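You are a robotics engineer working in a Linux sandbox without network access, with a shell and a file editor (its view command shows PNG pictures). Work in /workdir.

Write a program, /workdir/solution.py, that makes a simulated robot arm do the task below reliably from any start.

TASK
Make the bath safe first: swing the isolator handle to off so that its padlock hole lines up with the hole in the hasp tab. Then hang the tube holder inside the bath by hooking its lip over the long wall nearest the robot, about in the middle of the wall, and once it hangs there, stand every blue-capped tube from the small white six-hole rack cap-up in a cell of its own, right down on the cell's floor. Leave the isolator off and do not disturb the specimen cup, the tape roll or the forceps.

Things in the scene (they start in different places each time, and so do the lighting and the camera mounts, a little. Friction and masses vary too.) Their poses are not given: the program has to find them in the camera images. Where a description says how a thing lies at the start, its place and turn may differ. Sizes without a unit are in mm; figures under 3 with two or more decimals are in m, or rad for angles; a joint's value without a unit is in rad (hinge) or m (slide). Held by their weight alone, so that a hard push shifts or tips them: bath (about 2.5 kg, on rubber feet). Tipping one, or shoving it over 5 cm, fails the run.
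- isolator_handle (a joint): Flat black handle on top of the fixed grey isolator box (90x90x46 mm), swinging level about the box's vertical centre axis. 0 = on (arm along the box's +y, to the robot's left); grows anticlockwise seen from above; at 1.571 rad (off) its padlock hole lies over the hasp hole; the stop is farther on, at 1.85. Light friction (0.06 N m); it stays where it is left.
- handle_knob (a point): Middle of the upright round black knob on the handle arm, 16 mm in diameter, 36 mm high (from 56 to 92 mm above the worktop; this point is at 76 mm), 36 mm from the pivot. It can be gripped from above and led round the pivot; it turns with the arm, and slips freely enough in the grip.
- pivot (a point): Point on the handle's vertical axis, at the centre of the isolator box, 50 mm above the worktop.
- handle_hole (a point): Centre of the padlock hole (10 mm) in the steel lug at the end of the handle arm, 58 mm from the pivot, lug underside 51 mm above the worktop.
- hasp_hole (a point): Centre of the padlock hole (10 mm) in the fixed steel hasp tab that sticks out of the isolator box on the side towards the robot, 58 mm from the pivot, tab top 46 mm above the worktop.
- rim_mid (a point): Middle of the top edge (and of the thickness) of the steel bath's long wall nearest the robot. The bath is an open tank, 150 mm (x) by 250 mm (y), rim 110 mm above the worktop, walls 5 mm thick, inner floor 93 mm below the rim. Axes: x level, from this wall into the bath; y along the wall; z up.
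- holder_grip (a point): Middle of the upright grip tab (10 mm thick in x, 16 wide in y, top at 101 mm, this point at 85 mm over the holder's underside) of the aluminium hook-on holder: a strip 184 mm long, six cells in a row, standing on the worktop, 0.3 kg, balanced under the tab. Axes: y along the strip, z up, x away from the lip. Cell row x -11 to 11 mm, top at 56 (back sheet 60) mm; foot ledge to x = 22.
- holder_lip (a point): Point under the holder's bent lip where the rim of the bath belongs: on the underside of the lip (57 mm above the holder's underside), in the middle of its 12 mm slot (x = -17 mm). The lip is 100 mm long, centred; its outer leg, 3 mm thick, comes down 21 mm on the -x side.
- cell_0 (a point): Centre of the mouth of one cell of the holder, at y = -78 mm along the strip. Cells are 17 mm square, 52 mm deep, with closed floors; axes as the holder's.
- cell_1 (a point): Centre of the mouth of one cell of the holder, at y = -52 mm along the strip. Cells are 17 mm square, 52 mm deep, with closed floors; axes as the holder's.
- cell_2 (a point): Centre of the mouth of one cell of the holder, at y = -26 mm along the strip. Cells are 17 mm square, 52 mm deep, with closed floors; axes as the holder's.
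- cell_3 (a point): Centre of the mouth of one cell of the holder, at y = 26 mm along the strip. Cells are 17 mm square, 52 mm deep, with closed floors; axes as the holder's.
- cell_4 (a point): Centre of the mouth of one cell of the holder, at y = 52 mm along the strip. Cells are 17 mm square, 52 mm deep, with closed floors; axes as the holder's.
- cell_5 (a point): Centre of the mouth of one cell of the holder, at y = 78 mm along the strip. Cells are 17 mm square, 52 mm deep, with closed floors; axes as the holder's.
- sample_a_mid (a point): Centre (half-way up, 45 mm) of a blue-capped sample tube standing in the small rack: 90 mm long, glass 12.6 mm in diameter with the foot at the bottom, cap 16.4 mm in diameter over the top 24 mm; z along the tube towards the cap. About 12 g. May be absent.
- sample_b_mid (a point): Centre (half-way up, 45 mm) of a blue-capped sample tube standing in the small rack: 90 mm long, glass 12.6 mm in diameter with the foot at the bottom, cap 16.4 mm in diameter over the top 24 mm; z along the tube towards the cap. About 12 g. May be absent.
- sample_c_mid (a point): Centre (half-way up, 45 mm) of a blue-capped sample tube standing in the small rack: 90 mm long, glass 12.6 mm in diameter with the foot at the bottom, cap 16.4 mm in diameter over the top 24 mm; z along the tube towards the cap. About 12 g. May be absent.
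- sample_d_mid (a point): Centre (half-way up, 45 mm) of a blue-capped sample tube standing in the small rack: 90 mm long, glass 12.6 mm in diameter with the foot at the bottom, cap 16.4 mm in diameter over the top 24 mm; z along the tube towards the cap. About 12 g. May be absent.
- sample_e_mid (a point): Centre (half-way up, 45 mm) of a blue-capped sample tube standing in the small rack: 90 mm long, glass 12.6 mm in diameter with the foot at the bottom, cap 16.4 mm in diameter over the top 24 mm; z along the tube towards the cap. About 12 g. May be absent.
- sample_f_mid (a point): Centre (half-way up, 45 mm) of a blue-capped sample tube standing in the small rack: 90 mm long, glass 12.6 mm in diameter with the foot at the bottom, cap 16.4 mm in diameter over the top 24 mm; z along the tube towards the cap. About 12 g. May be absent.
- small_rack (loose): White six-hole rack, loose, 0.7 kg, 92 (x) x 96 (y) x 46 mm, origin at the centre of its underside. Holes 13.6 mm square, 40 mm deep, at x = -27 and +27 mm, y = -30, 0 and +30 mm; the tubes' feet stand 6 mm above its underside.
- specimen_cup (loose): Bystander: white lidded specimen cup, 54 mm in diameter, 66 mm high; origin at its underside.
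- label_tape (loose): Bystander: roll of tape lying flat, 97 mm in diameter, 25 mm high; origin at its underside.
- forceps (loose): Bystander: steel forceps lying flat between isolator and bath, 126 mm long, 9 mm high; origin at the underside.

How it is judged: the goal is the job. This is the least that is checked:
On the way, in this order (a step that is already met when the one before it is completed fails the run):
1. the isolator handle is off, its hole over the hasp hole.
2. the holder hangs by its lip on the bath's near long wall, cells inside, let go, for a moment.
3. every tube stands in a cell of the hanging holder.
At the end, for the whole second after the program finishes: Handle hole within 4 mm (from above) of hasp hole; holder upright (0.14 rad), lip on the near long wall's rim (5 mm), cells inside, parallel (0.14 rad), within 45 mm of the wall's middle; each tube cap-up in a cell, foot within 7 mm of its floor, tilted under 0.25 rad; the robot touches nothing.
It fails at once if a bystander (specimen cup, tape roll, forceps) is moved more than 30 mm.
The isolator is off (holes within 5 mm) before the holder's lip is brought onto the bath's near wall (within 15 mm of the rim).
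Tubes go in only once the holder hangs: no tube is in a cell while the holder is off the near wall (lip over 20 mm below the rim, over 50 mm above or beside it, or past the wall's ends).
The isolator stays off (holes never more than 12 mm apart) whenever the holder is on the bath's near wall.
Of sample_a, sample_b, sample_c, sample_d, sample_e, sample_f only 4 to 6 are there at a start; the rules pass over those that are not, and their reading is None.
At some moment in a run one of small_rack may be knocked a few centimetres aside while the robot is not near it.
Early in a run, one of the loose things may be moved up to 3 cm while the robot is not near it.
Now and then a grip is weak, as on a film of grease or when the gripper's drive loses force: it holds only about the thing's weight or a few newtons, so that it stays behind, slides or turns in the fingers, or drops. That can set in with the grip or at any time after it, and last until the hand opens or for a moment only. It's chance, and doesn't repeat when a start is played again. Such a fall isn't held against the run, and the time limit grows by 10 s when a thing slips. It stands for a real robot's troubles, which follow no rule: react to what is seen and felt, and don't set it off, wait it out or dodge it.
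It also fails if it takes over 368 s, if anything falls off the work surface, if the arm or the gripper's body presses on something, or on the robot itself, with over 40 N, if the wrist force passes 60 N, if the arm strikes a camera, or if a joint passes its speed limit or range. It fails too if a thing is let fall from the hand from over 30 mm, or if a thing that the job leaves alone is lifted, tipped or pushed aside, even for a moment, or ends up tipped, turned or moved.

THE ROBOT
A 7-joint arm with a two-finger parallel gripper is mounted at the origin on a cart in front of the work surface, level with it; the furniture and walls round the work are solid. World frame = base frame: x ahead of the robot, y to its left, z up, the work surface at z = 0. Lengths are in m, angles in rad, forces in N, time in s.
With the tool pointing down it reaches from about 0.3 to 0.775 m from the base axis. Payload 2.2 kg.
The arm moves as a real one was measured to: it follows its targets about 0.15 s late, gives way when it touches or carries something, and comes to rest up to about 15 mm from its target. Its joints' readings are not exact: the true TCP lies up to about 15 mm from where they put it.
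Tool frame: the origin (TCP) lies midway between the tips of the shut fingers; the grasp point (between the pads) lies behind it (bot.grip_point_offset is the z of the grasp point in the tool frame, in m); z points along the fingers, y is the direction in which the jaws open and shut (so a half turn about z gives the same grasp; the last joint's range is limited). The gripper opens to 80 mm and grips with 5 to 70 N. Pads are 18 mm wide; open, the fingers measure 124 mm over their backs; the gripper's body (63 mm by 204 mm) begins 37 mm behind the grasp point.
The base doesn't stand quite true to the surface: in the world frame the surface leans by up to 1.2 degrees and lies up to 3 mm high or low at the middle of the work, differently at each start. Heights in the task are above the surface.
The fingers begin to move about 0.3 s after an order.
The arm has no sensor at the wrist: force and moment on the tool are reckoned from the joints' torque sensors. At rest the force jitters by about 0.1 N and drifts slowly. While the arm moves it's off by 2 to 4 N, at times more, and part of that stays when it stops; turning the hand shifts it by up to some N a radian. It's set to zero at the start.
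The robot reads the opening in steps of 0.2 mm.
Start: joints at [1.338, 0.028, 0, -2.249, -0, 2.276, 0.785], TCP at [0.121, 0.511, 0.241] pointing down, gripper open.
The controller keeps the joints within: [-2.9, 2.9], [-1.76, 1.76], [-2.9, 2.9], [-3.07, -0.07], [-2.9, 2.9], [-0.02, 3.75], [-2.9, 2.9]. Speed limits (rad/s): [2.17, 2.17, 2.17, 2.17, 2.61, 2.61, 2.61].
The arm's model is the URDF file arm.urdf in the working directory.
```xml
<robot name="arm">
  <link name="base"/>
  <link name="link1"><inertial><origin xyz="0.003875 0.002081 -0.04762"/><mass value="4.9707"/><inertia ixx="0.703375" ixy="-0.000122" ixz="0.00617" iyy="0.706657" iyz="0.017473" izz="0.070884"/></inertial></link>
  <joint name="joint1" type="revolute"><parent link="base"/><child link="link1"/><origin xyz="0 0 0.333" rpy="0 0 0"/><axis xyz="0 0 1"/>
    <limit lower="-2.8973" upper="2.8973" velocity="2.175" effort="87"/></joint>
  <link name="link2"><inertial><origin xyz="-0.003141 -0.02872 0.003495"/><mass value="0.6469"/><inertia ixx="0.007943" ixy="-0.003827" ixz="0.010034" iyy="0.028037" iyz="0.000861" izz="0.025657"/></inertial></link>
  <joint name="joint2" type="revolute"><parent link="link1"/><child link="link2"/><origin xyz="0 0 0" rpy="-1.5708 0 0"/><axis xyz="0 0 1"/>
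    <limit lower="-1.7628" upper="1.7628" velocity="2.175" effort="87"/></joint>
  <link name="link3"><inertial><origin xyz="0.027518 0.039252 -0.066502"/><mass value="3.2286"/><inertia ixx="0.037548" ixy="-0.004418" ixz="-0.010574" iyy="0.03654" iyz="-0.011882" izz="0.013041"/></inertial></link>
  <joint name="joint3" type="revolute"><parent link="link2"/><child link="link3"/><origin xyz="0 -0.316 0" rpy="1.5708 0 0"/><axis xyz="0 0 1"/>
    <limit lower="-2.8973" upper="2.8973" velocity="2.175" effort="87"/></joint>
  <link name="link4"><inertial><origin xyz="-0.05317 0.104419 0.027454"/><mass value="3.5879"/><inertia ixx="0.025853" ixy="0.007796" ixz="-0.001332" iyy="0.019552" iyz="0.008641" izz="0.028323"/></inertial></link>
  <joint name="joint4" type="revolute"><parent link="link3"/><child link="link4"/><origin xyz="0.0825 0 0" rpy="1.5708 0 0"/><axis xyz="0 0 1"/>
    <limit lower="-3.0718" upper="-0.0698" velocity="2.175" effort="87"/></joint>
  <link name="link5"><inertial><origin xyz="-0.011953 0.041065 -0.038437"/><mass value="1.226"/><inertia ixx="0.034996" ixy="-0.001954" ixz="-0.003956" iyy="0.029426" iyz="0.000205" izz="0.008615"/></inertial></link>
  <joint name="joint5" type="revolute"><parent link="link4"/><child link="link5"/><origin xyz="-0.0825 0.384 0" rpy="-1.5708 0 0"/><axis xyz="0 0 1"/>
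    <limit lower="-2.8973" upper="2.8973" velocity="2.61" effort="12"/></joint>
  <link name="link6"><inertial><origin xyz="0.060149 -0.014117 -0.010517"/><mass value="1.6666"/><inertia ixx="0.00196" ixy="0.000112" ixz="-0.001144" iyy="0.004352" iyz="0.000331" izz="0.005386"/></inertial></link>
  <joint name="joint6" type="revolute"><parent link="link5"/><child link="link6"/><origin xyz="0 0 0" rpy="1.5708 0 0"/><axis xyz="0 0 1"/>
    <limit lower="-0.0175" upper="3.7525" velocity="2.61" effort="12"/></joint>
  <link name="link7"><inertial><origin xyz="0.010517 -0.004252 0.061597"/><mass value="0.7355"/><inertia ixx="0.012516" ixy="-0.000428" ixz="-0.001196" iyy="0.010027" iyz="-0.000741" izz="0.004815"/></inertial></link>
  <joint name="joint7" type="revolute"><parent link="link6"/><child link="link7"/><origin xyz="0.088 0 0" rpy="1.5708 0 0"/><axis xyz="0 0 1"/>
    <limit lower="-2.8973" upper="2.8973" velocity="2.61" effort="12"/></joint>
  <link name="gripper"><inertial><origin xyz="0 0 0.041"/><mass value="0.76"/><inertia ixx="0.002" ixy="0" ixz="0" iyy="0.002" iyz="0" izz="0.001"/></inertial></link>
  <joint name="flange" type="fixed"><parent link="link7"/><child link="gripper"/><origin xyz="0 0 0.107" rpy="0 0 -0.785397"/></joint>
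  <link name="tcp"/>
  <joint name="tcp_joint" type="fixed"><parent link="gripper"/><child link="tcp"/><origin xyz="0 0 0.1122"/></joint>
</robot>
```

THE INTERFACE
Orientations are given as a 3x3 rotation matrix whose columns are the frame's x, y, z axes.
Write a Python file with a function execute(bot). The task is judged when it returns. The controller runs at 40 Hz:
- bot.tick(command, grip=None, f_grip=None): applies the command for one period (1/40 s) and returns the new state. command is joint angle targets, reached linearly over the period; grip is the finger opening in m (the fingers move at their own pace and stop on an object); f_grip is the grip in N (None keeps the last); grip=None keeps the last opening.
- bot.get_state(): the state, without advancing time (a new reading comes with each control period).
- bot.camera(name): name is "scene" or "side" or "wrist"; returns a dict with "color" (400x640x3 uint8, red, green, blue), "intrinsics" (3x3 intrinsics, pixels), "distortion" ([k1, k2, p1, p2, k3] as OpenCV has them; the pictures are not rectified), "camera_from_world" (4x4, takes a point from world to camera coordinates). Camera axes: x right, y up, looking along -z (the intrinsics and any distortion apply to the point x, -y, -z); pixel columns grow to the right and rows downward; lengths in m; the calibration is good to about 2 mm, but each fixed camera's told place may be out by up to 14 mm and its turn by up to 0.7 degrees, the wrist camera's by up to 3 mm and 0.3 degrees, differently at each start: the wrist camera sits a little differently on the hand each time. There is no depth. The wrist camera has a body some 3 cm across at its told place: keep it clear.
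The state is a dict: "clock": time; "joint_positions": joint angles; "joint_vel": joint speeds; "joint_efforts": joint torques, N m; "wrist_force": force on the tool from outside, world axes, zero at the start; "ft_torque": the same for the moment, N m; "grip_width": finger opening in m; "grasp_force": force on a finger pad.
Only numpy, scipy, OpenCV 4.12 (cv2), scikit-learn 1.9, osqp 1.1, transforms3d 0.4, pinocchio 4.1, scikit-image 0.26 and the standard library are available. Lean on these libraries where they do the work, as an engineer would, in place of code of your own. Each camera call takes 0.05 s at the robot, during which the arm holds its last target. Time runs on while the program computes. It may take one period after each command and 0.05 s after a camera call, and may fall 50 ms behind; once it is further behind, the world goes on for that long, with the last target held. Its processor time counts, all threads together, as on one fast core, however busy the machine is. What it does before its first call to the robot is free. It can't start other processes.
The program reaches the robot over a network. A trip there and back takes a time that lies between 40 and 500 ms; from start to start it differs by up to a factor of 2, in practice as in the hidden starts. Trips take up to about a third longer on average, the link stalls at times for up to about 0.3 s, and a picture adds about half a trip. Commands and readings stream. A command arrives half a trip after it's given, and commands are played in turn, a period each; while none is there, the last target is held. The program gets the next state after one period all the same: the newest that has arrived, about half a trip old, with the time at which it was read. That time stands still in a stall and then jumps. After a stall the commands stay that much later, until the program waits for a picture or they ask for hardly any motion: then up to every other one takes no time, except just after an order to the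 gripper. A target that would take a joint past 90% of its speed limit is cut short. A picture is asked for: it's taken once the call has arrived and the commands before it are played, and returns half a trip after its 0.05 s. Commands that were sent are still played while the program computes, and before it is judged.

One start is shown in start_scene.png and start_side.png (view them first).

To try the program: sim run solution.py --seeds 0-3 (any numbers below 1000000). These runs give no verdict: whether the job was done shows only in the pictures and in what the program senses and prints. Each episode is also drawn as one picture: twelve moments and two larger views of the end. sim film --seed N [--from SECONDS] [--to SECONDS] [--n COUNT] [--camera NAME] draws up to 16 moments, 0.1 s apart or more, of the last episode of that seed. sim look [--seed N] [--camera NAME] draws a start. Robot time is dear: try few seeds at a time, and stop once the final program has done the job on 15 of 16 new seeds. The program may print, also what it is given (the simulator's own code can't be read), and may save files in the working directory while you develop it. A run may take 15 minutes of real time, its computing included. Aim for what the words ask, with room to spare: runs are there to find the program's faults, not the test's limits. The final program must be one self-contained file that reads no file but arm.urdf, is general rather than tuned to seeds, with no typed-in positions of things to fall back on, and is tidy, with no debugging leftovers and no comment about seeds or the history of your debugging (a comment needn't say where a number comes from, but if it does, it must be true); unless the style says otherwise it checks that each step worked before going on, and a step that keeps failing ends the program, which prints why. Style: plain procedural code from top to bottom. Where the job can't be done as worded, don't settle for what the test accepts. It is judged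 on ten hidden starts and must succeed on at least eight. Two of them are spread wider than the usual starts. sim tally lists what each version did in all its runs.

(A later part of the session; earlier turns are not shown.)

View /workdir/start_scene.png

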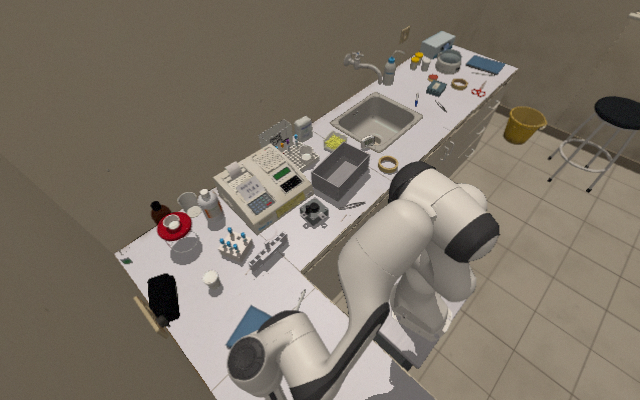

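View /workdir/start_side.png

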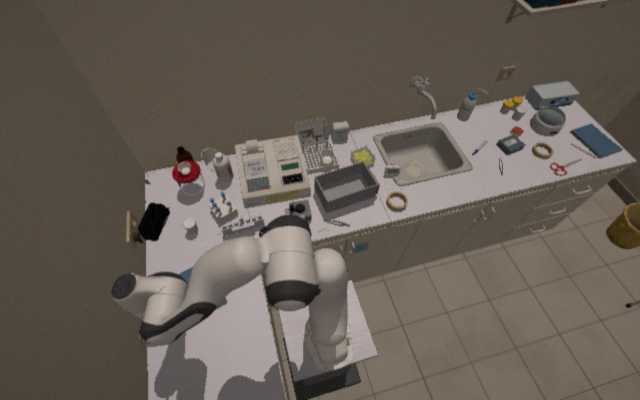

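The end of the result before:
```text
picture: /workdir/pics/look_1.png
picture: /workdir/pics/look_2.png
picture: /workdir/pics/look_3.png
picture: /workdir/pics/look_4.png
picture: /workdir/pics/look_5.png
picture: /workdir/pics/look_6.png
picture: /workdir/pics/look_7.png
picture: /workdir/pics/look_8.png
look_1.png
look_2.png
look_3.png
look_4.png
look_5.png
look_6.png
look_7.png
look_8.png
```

```bash
cd /workdir; python3 -c "
import cv2,numpy as np
ims=[cv2.imread(f'pics/look_{i}.png') for i in range(1,9)]
print([i.shape for i in ims])
c=[cv2.resize(b[90:290,130:450],None,fx=2.5,fy=2.5,interpolation=cv2.INTER_CUBIC) for b in ims[:6]]
cv2.imwrite('/tmp/a.png',np.vstack([np.hstack(c[i:i+2]) for i in (0,2,4)]))"
```

View /tmp/a.png

View /workdir/pics/look_7.png

```text
[(400, 640, 3), (400, 640, 3), (400, 640, 3), (400, 640, 3), (400, 640, 3), (400, 640, 3), (400, 640, 3), (400, 640, 3)]
```

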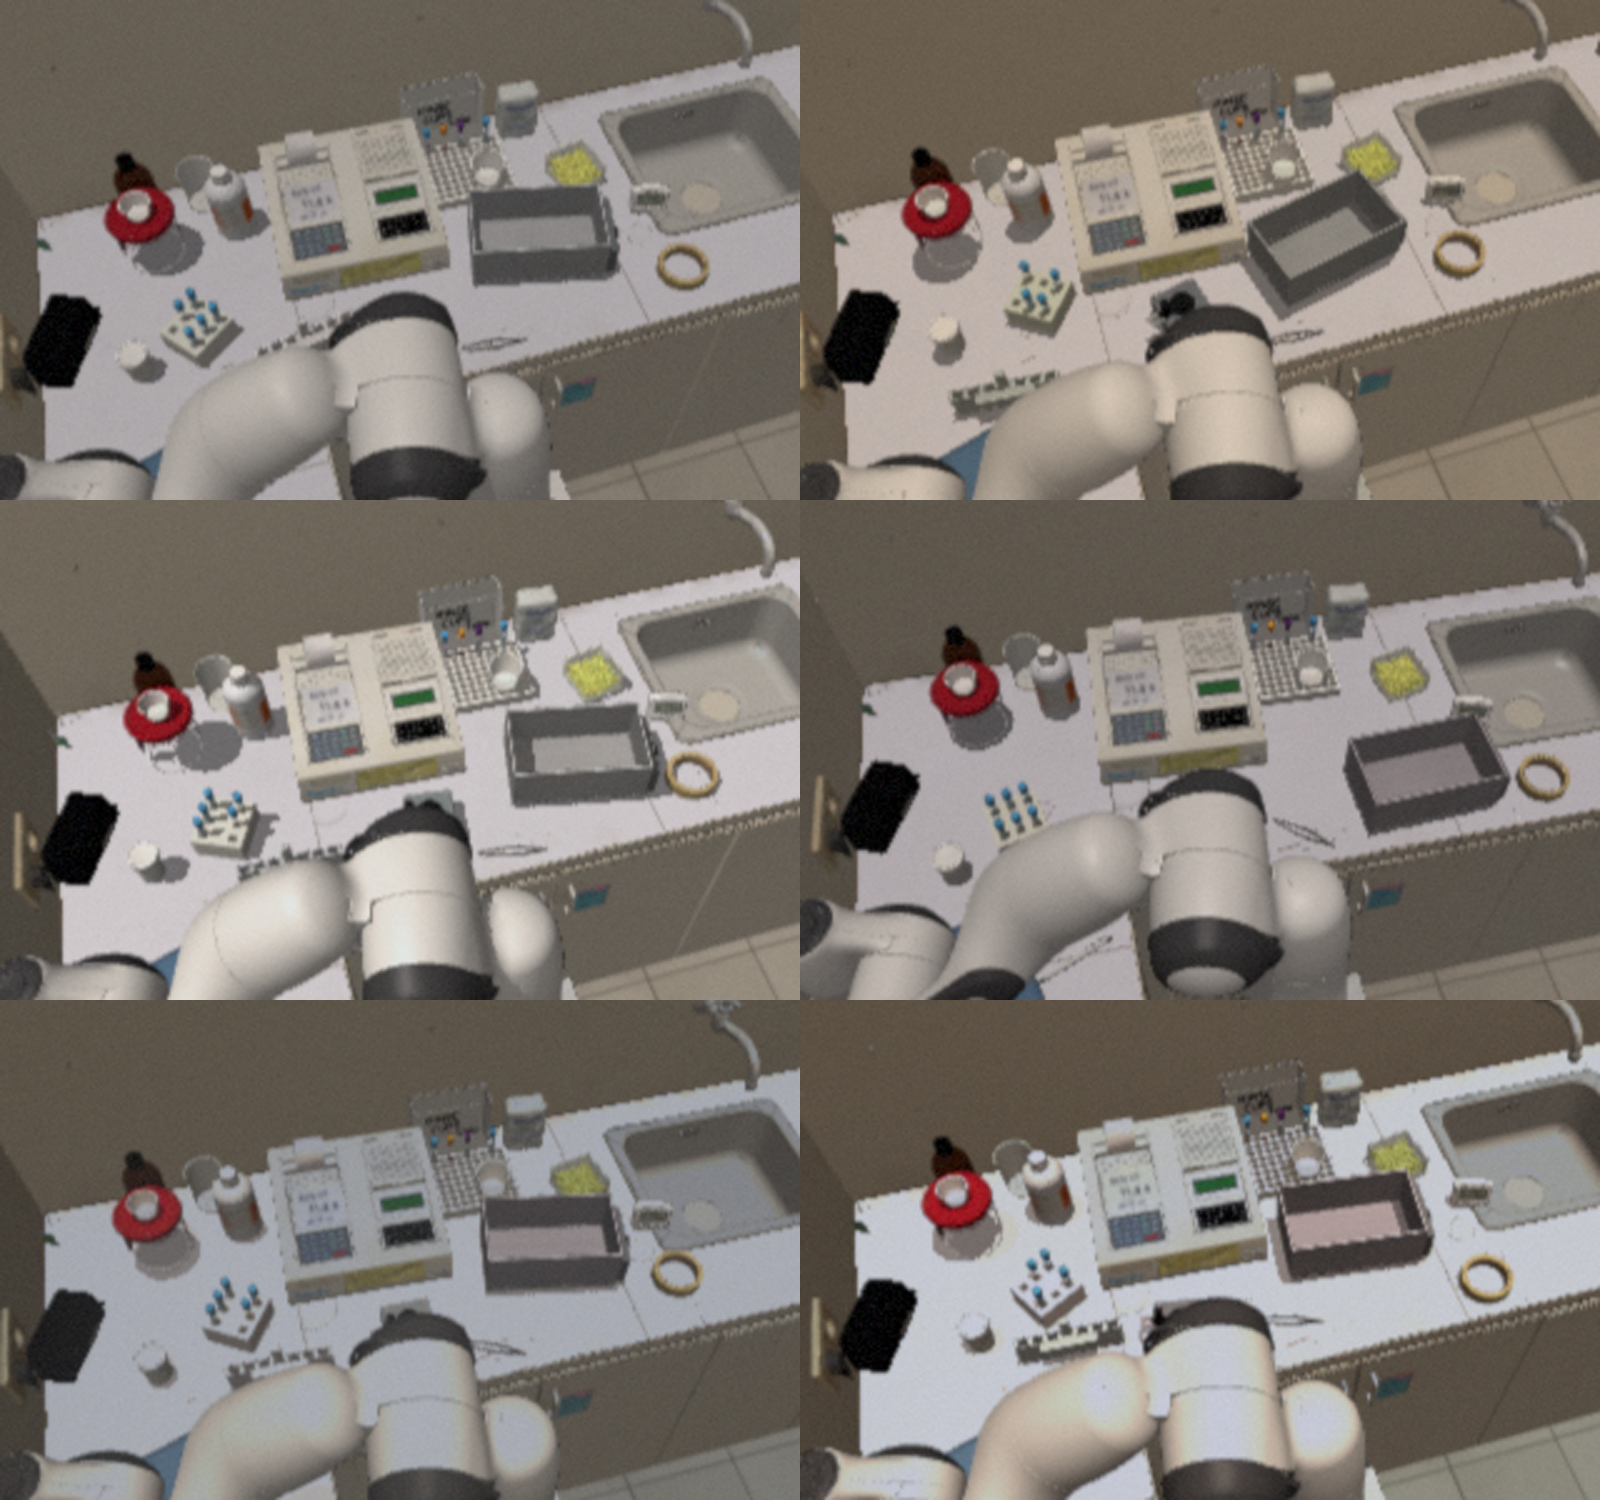

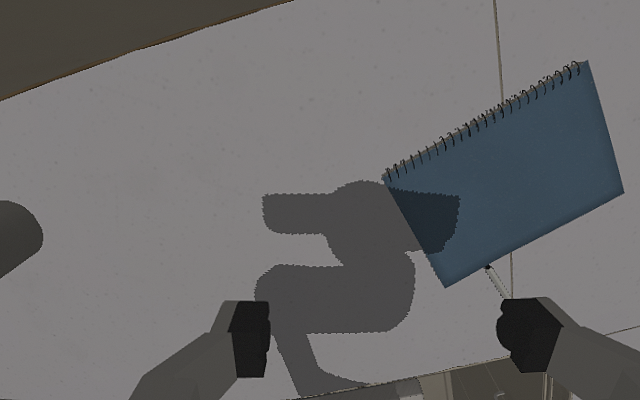

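```bash
mkdir -p /workdir/dev /workdir/data; cd /workdir; cat > dev/p0.py <<'E'
import numpy as np, pickle, time
def execute(bot):
    np.set_printoptions(precision=4,suppress=True,linewidth=150)
    print([a for a in dir(bot) if not a.startswith('_')], bot.grip_point_offset)
    s=bot.get_state(); print(s)
    d={}
    for n in ('scene','side','wrist'):
        c=bot.camera(n); d[n]=c
        print(n,list(c),c['intrinsics'],c['distortion'],np.linalg.inv(c['camera_from_world']),bot.get_state()['clock'],sep='\n')
    d['s']=s
    for i in range(10): print(bot.tick(s['joint_positions'])['clock'])
    pickle.dump(d,open('data/p0.pkl','wb'))
E
time sim run dev/p0.py --seeds 0; ls data pics
```

```text
seed 0: ran (2.31 s)
  peaks (forces smoothed over 0.04 s; joint_speed as a share of its limit): {'wrist_N': 0.17, 'joint_speed': 0.01}
  printed:
    ['IKError', 'camera', 'get_state', 'grip_point_offset', 'tick'] -0.0088
    {'clock': 0.0, 'joint_positions': array([ 1.3379,  0.0321,  0.0001, -2.2484, -0.    ,  2.2764,  0.7854]), 'joint_vel': array([-0.0016, -0.0016, -0.0013, -0.0008,  0.0007,  0.0026,  0.0002]), 'joint_efforts': array([ -0.0918, -30.613 ,  -0.0376,  21.3393,   0.4677,   2.4279,  -0.0886]), 'wrist_force': array([0., 0., 0.]), 'ft_torque': array([-0.0019, -0.0012, -0.0029]), 'grasp_force': 0.0, 'grip_width': 0.080605}
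    scene
    ['color', 'intrinsics', 'distortion', 'camera_from_world']
    [[315.6109   0.     319.2809]
     [  0.     315.6109 197.5137]
     [  0.       0.       1.    ]]
    [0.012 0.    0.    0.    0.   ]
    [[-0.7439  0.5128 -0.4285 -0.0792]
     [-0.6678 -0.5944  0.4481  0.4991]
     [-0.0249  0.6195  0.7846  1.1215]
     [ 0.      0.      0.      1.    ]]
    0.175
    side
    ['color', 'intrinsics', 'distortion', 'camera_from_world']
    [[346.0418   0.     311.575 ]
     [  0.     346.0418 199.927 ]
     [  0.       0.       1.    ]]
    [-0.0026  0.      0.      0.      0.    ]
    [[-0.2922  0.7905 -0.5383 -0.3315]
     [-0.9561 -0.2552  0.1444  0.1389]
     [-0.0232  0.5568  0.8303  1.3611]
     [ 0.      0.      0.      1.    ]]
    0.4
    wrist
    ['color', 'intrinsics', 'distortion', 'camera_from_world']
    [[324.7719   0.     318.8075]
     [  0.     324.7719 201.7641]
     [  0.       0.       1.    ]]
    [-0.0564  0.      0.      0.      0.    ]
    [[ 0.9731  0.2167  0.078   0.1168]
     [-0.2303  0.9145  0.3327  0.5866]
     [ 0.0008 -0.3417  0.9398  0.3305]
     [ 0.      0.      0.      1.    ]]
    0.6333
    0.6583
    0.6833
    0.7083
    0.7333
    0.7583
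    0.7833
    0.8083
    0.8333
    0.8583
    0.8833
seed 0 drawn, picture: /workdir/pics/film_1_0.png
1 run
data:
p0.pkl

pics:
film_1_0.png
look_1.png
look_2.png
look_3.png
look_4.png
look_5.png
look_6.png
look_7.png
look_8.png

real	0m11.108s
user	0m0.021s
sys	0m0.032s
```

```bash
cd /workdir; cat > dev/kin.py <<'E'
import numpy as np, pinocchio as pin, cv2, pickle
np.set_printoptions(precision=4,suppress=True,linewidth=170)
M=pin.buildModelFromUrdf('/workdir/arm.urdf');D=M.createData();TCP=M.getFrameId('tcp')
def fk(q):
    pin.framesForwardKinematics(M,D,np.asarray(q,float));return D.oMf[TCP].homogeneous.copy()
E
cat > /tmp/t.py <<'E'
import sys; sys.path.insert(0,'dev')
from kin import *
d=pickle.load(open('data/p0.pkl','rb'))
T=fk(d['s']['joint_positions']);print(T)
print(np.linalg.inv(T)@np.linalg.inv(d['wrist']['camera_from_world']))
c=d['side'];K=c['intrinsics'];W=np.linalg.inv(c['camera_from_world'])
def bp(c,u,v,z):
    K=c['intrinsics'];W=np.linalg.inv(c['camera_from_world'])
    r=W[:3,:3]@np.array([(u-K[0,2])/K[0,0],-(v-K[1,2])/K[1,1],-1]);return W[:3,3]+r*(z-W[2,3])/r[2]
for n,u,v,z in [('rack',200,335,.046),('cup',135,355,.06),('holder',305,335,.05),('bath',540,220,.11),('tape',683,265,.02),('an fl',285,275,.08),('an fr',445,250,.08),('red',140,210,.15),('bottle',225,172,.2),('black',65,335,0.03),('forc',495,345,0),('bigrack',460,170,.05)]:
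    print(n,bp(c,130+u/2.5,90+v/2.5,z))
E
python3 /tmp/t.py
```

View /workdir/pics/film_1_0.png

```text
[[ 0.2307  0.973  -0.0009  0.1211]
 [ 0.973  -0.2307 -0.0039  0.5106]
 [-0.004  -0.     -1.      0.239 ]
 [ 0.      0.      0.      1.    ]]
[[ 0.0004  0.9412  0.3379  0.0726]
 [ 1.     -0.0001 -0.0009 -0.0217]
 [-0.0008  0.3379 -0.9412 -0.0918]
 [ 0.      0.      0.      1.    ]]
rack [0.5365 0.3738 0.046 ]
cup [0.5218 0.4842 0.06  ]
holder [0.4773 0.1964 0.05  ]
bath [ 0.5461 -0.2623  0.11  ]
tape [ 0.4276 -0.508   0.02  ]
an fl [0.5918 0.2046 0.08  ]
an fr [ 0.5561 -0.0843  0.08  ]
red [0.7607 0.4237 0.15  ]
bottle [0.7555 0.2589 0.2   ]
black [0.6215 0.609  0.03  ]
forc [ 0.3832 -0.1236  0.    ]
bigrack [ 0.7546 -0.1738  0.05  ]
```

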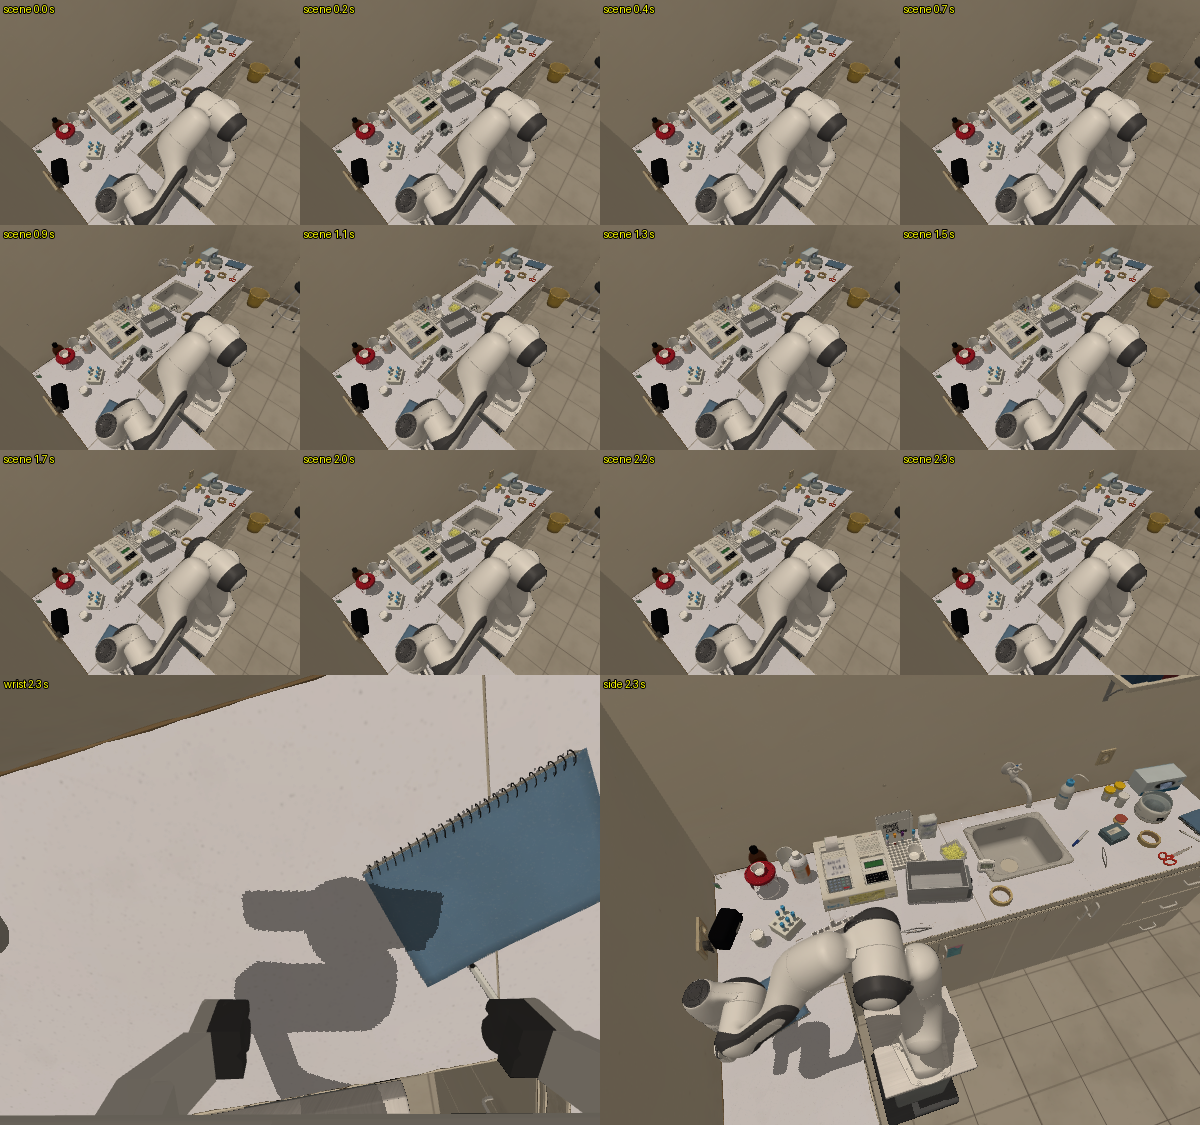

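```bash
cd /workdir; cat > dev/p1.py <<'E'
import numpy as np, pickle, time, pinocchio as pin
from scipy.spatial.transform import Rotation as Rot
M=pin.buildModelFromUrdf('arm.urdf');D=M.createData();TCP=M.getFrameId('tcp')
def fk(q):
    pin.framesForwardKinematics(M,D,np.asarray(q,float));return D.oMf[TCP].homogeneous.copy()
def ik(T,q):
    q=q.copy()
    for i in range(60):
        C=fk(q); e=np.r_[T[:3,3]-C[:3,3],pin.log3(T[:3,:3]@C[:3,:3].T)]
        J=pin.computeFrameJacobian(M,D,q,TCP,pin.LOCAL_WORLD_ALIGNED)
        A=np.vstack([J,[0,0,.3,0,0,0,0]]);e=np.r_[e,-.3*q[2]]
        d=np.linalg.solve(A.T@A+1e-6*np.eye(7),A.T@e)
        q+=d*min(1,.3/np.abs(d).max())
        if np.abs(d).max()<1e-6:break
    return q
def pose(x,y,z,yaw,tilt=0):
    T=np.eye(4);T[:3,3]=x,y,z
    T[:3,:3]=Rot.from_euler('z',yaw,degrees=True).as_matrix()@np.diag([1.,-1,-1])@Rot.from_euler('y',tilt,degrees=True).as_matrix()
    return T
def execute(bot):
    log=[];pics=[]
    s=bot.get_state();q=np.array(s['joint_positions'])
    def tick(c,**k):
        s=bot.tick(c,**k);log.append((c.copy(),s));return s
    def go(T,dur):
        nonlocal q
        g=ik(T,q);n=int(dur*40)
        for i in range(1,n+1):
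            u=i/n;tick(q+(g-q)*(10*u**3-15*u**4+6*u**5))
        q=g
    def hold(t,**k):
        for i in range(int(t*40)):tick(q,**k)
    def pic(n='wrist'):
        c=bot.camera(n);c['s']=bot.get_state();c['n']=n;c['q']=q.copy();pics.append(c)
    pic('scene');pic('side')
    for p,d in [((.42,.33,.30,0,20),2.5),((.42,.05,.30,0,20),1.6),((.44,-.25,.30,0,20),1.6),
              ((.47,-.26,.2,90),2),((.45,0,.17,90),2),((.43,0,.17,0),2),((.47,.2,.17,0),2),((.47,.2,.17,90),2),((.53,.37,.17,90),2),((.53,.37,.17,0),2)]:
        go(pose(*p),d);hold(1.0);pic()
    for g in (.04,.0164,.01,0):
        hold(1.2,grip=g);pic()
    # small steps to see friction and compliance
    for dx,dy,dz in [(.002,0,0),(.004,0,0),(.008,0,0),(0,0,0),(0,.002,0),(0,.004,0),(0,.008,0),(0,0,0),(0,0,.002),(0,0,.004),(0,0,.008),(0,0,0)]:
        go(pose(.53+dx,.37+dy,.17+dz,0),.3);hold(.9)
    pic()
    pickle.dump((log,pics),open('data/p1_%d.pkl'%(time.time()%100000),'wb'))
E
time sim run dev/p1.py --seeds 0; ls data
```

```text
seed 0: ran (54.23 s)
  peaks (forces smoothed over 0.04 s; joint_speed as a share of its limit): {'wrist_N': 1.59, 'joint_speed': 0.55}
seed 0 drawn, picture: /workdir/pics/film_2_0.png
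1 run
p0.pkl
p1_23915.pkl

real	0m59.947s
user	0m0.028s
sys	0m0.016s
```

```bash
cd /workdir; mv data/p1_*.pkl data/p1.pkl; cat > /tmp/t.py <<'E'
import sys; sys.path.insert(0,'dev')
from kin import *
log,pics=pickle.load(open('data/p1.pkl','rb'))
w=[p for p in pics if p['n']=='wrist']
for p in w:
    T=fk(p['s']['joint_positions']);H=np.linalg.inv(T)@np.linalg.inv(p['camera_from_world'])
    print(H[:3,3]*1e3,H[:3,2],(T[:3,3]-fk(p['q'])[:3,3])*1e3,(p['s']['joint_positions']-p['q'])*1e3,p['s']['grip_width'],p['s']['wrist_force'])
ims=[p['color'][...,::-1] for p in w]
cv2.imwrite('/tmp/a.png',np.vstack([np.hstack(ims[i:i+2]) for i in (0,2,4)]))
cv2.imwrite('/tmp/b.png',np.vstack([np.hstack(ims[i:i+2]) for i in (6,8,10,12)]))
E
python3 /tmp/t.py
```

View /tmp/a.png

View /tmp/b.png

```text
[ 72.566  -21.7119 -91.78  ] [ 0.3379 -0.0009 -0.9412] [ 1.1721  1.5929 -4.6558] [ 16.3277  22.205  -14.2874  22.4278  20.0649 -27.3641 -33.0657] 0.080605 [ 4.0583 -3.566   0.2746]
[ 72.5637 -21.7126 -91.7795] [ 0.3379 -0.0009 -0.9412] [ 0.6721 -0.0916 -3.3412] [ 16.7014  17.8816 -15.7041  15.4182 -26.658  -23.6279  27.5554] 0.080605 [ 3.567  -3.2303 -0.0386]
[ 72.5634 -21.7129 -91.783 ] [ 0.3379 -0.0009 -0.9412] [-1.2941 -1.2979 -3.5238] [ 17.7226  -2.1188 -14.5479 -19.1672 -23.271   37.5231  24.7102] 0.080605 [ 2.3927 -4.2309  1.0768]
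[ 72.5613 -21.7174 -91.7824] [ 0.3379 -0.0009 -0.9412] [-0.4855  0.2582 -3.363 ] [ -3.7542  -4.0102   1.2786 -21.6013  15.91    38.3131   7.3318] 0.080605 [-0.2578  0.6582 -1.1781]
[ 72.5598 -21.7152 -91.7828] [ 0.3379 -0.0009 -0.9412] [ 1.2569  0.1836 -4.7244] [-14.1095  23.7022  12.3944  20.8372  15.9069 -22.2679 -32.7   ] 0.080605 [-2.5667 -0.3746  0.0191]
[ 72.5645 -21.7124 -91.7829] [ 0.3379 -0.0009 -0.9412] [ 1.4715  0.0777 -4.6167] [-14.0465  24.5793  12.3936  20.6754  15.9079 -20.6018 -32.3648] 0.080605 [ 3.6354 -5.0205 -0.4993]
[ 72.5648 -21.7164 -91.7832] [ 0.3379 -0.0009 -0.9412] [-0.9029  0.5308 -2.6935] [-12.8923  -4.1351  12.3299 -21.5501  15.9049  40.318  -32.1104] 0.080605 [ 3.4693 -2.4829 -1.6775]
[ 72.5632 -21.7147 -91.783 ] [ 0.3379 -0.0009 -0.9412] [-0.8816  0.8757 -2.5603] [-11.6723  -4.1343  12.3282 -21.1933  10.6205  40.2782  11.0517] 0.080605 [-3.0797  1.0794 -0.4902]
[ 72.5646 -21.7172 -91.7801] [ 0.3379 -0.0009 -0.9412] [-1.0053  0.7492 -2.7696] [-11.7924  -7.4527  11.8817 -26.5114  10.6215  42.5197 -29.1398] 0.080605 [-2.0411  0.6122 -0.477 ]
[ 72.5647 -21.7161 -91.7809] [ 0.3379 -0.0009 -0.9412] [-1.2907  0.4397 -2.9264] [-11.7008  -7.455   11.6443 -26.4385  10.6169  40.4861 -29.1758] 0.080605 [ 3.3676 -3.9809 -0.3956]
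[ 72.5636 -21.7164 -91.7815] [ 0.3379 -0.0009 -0.9412] [-1.2896  0.4399 -2.9256] [-11.7042  -7.4519  11.6469 -26.4301  10.6174  40.477  -29.1662] 0.03995 [ 3.3136 -3.9799 -0.2536]
[ 72.5653 -21.7147 -91.7825] [ 0.3379 -0.0009 -0.9412] [-1.2912  0.441  -2.9256] [-11.7034  -7.4519  11.6486 -26.4292  10.6194  40.4723 -29.1689] 0.01645 [ 3.3648 -4.0526 -0.2303]
[ 72.5649 -21.7128 -91.7786] [ 0.3379 -0.0009 -0.9412] [-1.2902  0.4432 -2.9212] [-11.7017  -7.4553  11.649  -26.4232  10.6184  40.468  -29.1674] 0.010105 [ 3.286  -4.0524 -0.1802]
[ 72.5652 -21.7138 -91.7802] [ 0.3379 -0.0009 -0.9412] [-1.2906  0.4425 -2.9221] [-11.7017  -7.4544  11.6481 -26.4234  10.6199  40.4654 -29.164 ] 0.00047 [ 3.3525 -4.2019 -0.1173]
[ 72.5645 -21.716  -91.7817] [ 0.3379 -0.0009 -0.9412] [ 1.0056  2.2967 -2.6838] [  2.372    5.2583  -2.0397  -1.9056  10.6168  17.2856 -18.8684] 0.00047 [ 2.3654 -4.5445 -2.0592]
```

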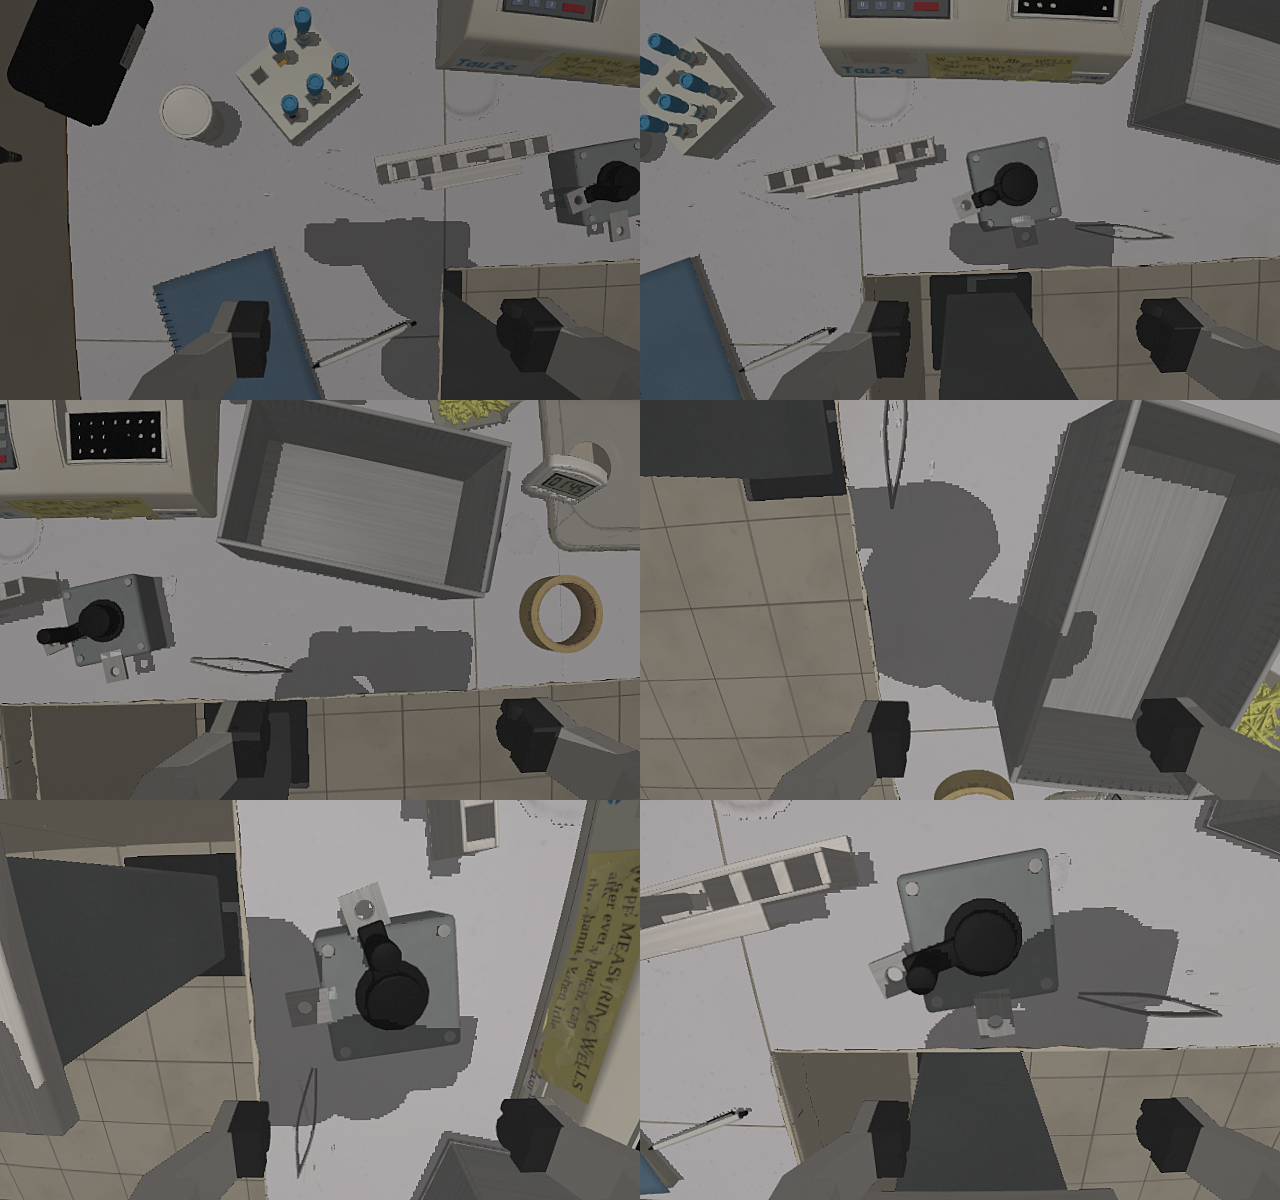

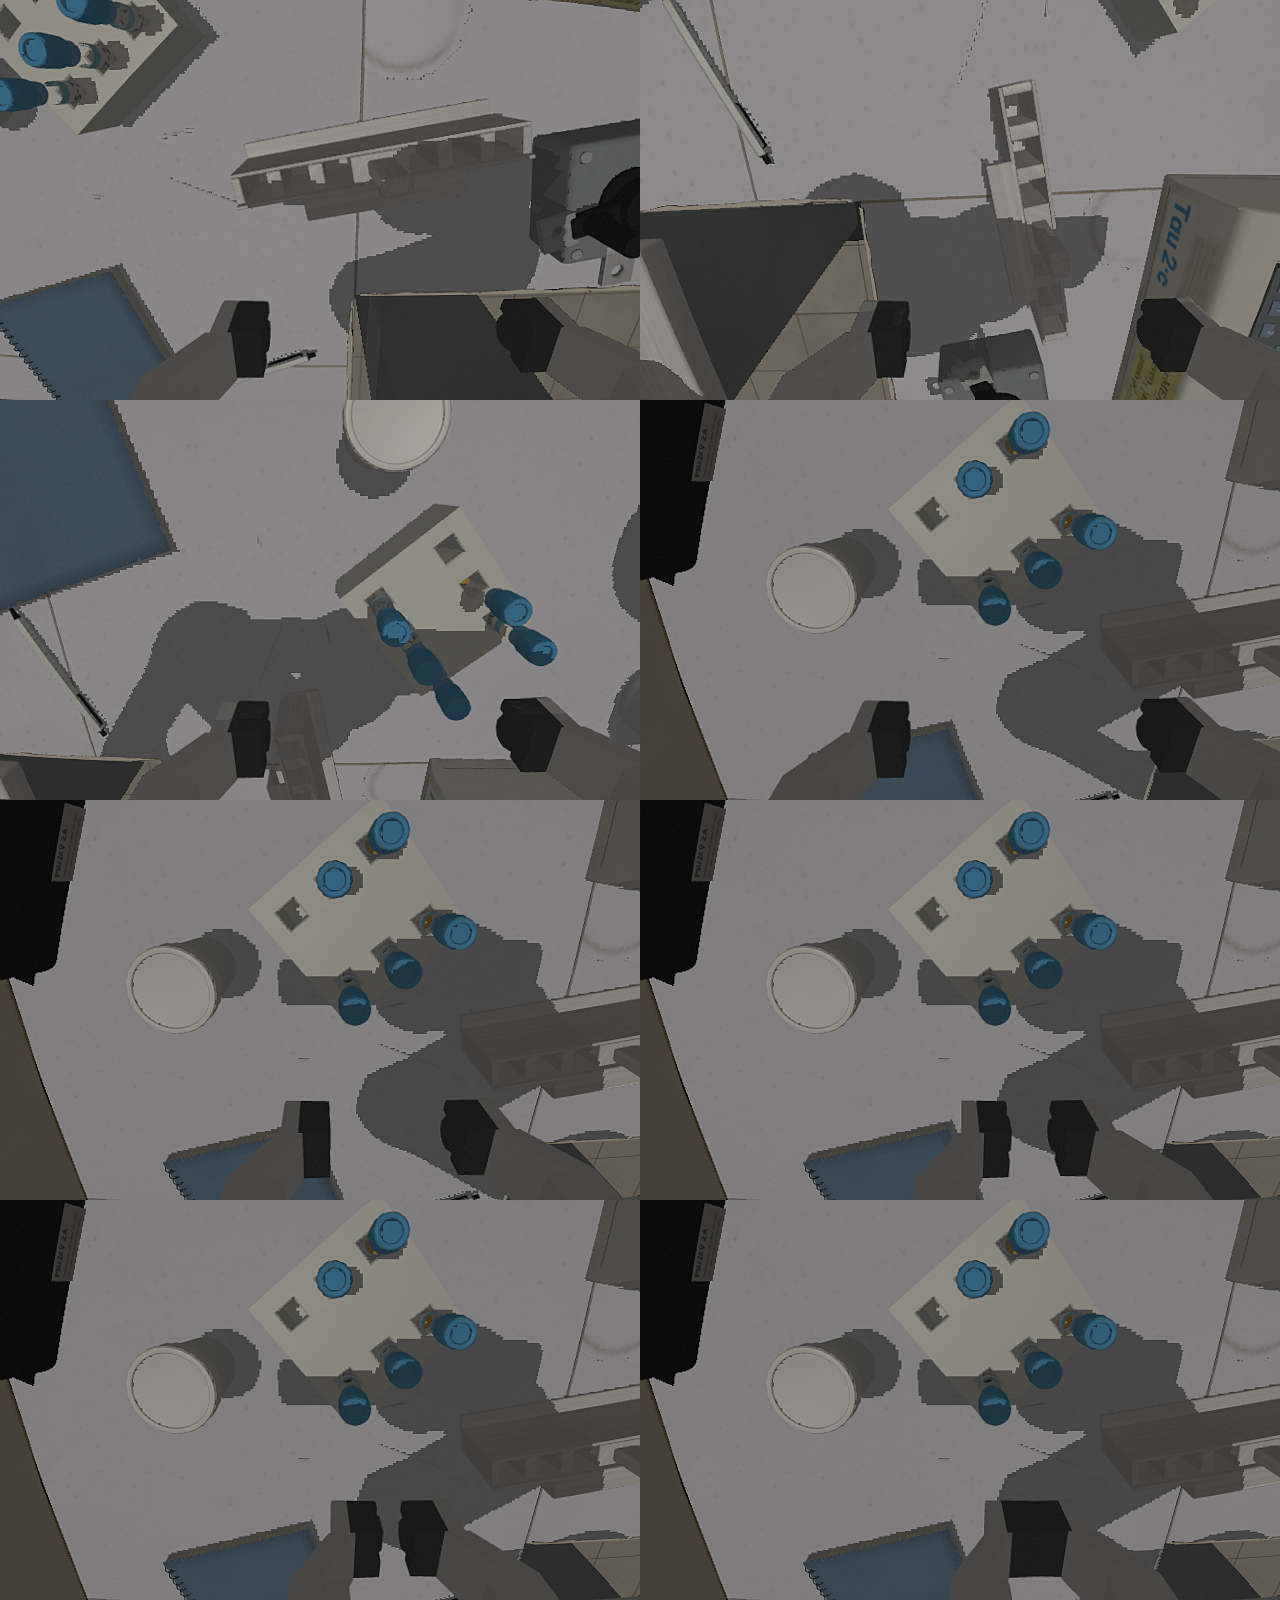

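```bash
cd /workdir; cat > dev/plot.py <<'E'
import numpy as np, cv2
COL=[(200,60,0),(0,0,220),(0,150,0),(0,140,255),(160,0,160),(120,120,0),(0,0,0)]
def plot(panels,fn,W=1500,H=200):
    out=[]
    for name,series in panels:
        im=np.full((H,W,3),255,np.uint8)
        x0=min(np.min(s[0]) for s in series);x1=max(np.max(s[0]) for s in series)
        y0=min(np.min(s[1]) for s in series);y1=max(np.max(s[1]) for s in series)+1e-9
        X=lambda x:(60+(np.asarray(x)-x0)/(x1-x0)*(W-70));Y=lambda y:(H-18-(np.asarray(y)-y0)/(y1-y0)*(H-30))
        for t in np.linspace(x0,x1,11):
            cv2.line(im,(int(X(t)),0),(int(X(t)),H),(230,230,230));cv2.putText(im,'%.4g'%t,(int(X(t))-15,H-3),0,.35,(0,0,0))
        for t in np.linspace(y0,y1,5):
            cv2.line(im,(60,int(Y(t))),(W,int(Y(t))),(230,230,230));cv2.putText(im,'%.4g'%t,(2,int(Y(t))+4),0,.35,(0,0,0))
        if y0<0<y1: cv2.line(im,(60,int(Y(0))),(W,int(Y(0))),(150,150,150))
        for s,c in zip(series,COL):
            P=np.c_[X(s[0]),Y(s[1])].astype(np.int32)
            if len(s)>2:
                for p in P: cv2.circle(im,tuple(map(int,p)),1,c,-1)
            else: cv2.polylines(im,[P],False,c,1,cv2.LINE_AA)
        cv2.putText(im,name,(70,14),0,.5,(0,0,0));out.append(im)
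    cv2.imwrite(fn,np.vstack(out))
E
cat > /tmp/t.py <<'E'
import sys; sys.path.insert(0,'dev')
from kin import *
from plot import plot
log,pics=pickle.load(open('data/p1.pkl','rb'))
C=np.array([l[0] for l in log]);g=lambda k:np.array([l[1][k] for l in log])
t=g('clock');Q=g('joint_positions');V=g('joint_vel');E=g('joint_efforts');F=g('wrist_force')
G=np.array([pin.computeGeneralizedGravity(M,D,q).copy() for q in Q])
print(np.unique(np.round(np.diff(t),3),return_counts=True))
i=np.arange(len(t))
plot([('j%d err(mrad) vel*50 (E-G)*20'%(j+1),[(i,(C-Q)[:,j].clip(-.12,.12)*1e3),(i,V[:,j]*50),(i,(E-G)[:,j].clip(-5,5)*20)]) for j in range(7)]+[('F',[(i,F[:,k]) for k in range(3)])],'/tmp/a.png')
P=np.array([fk(q)[:3,3] for q in Q]);PC=np.array([fk(q)[:3,3] for q in C])
s=slice(-620,None)
plot([('xyz'[k],[(i[s],PC[s,k]*1e3),(i[s],P[s,k]*1e3)]) for k in range(3)]+[('grip',[(i[-800:-560],g('grip_width')[-800:-560])])],'/tmp/b.png')
E
python3 /tmp/t.py
```

View /tmp/a.png

View /tmp/b.png

```text
(array([0.   , 0.008, 0.017, 0.025, 0.033, 0.092, 0.133, 0.15 , 0.2  , 0.217, 0.258, 0.267]), array([  25,    2,   48, 1814,   47,    1,    1,    1,    1,    1,    6,    8]))
```

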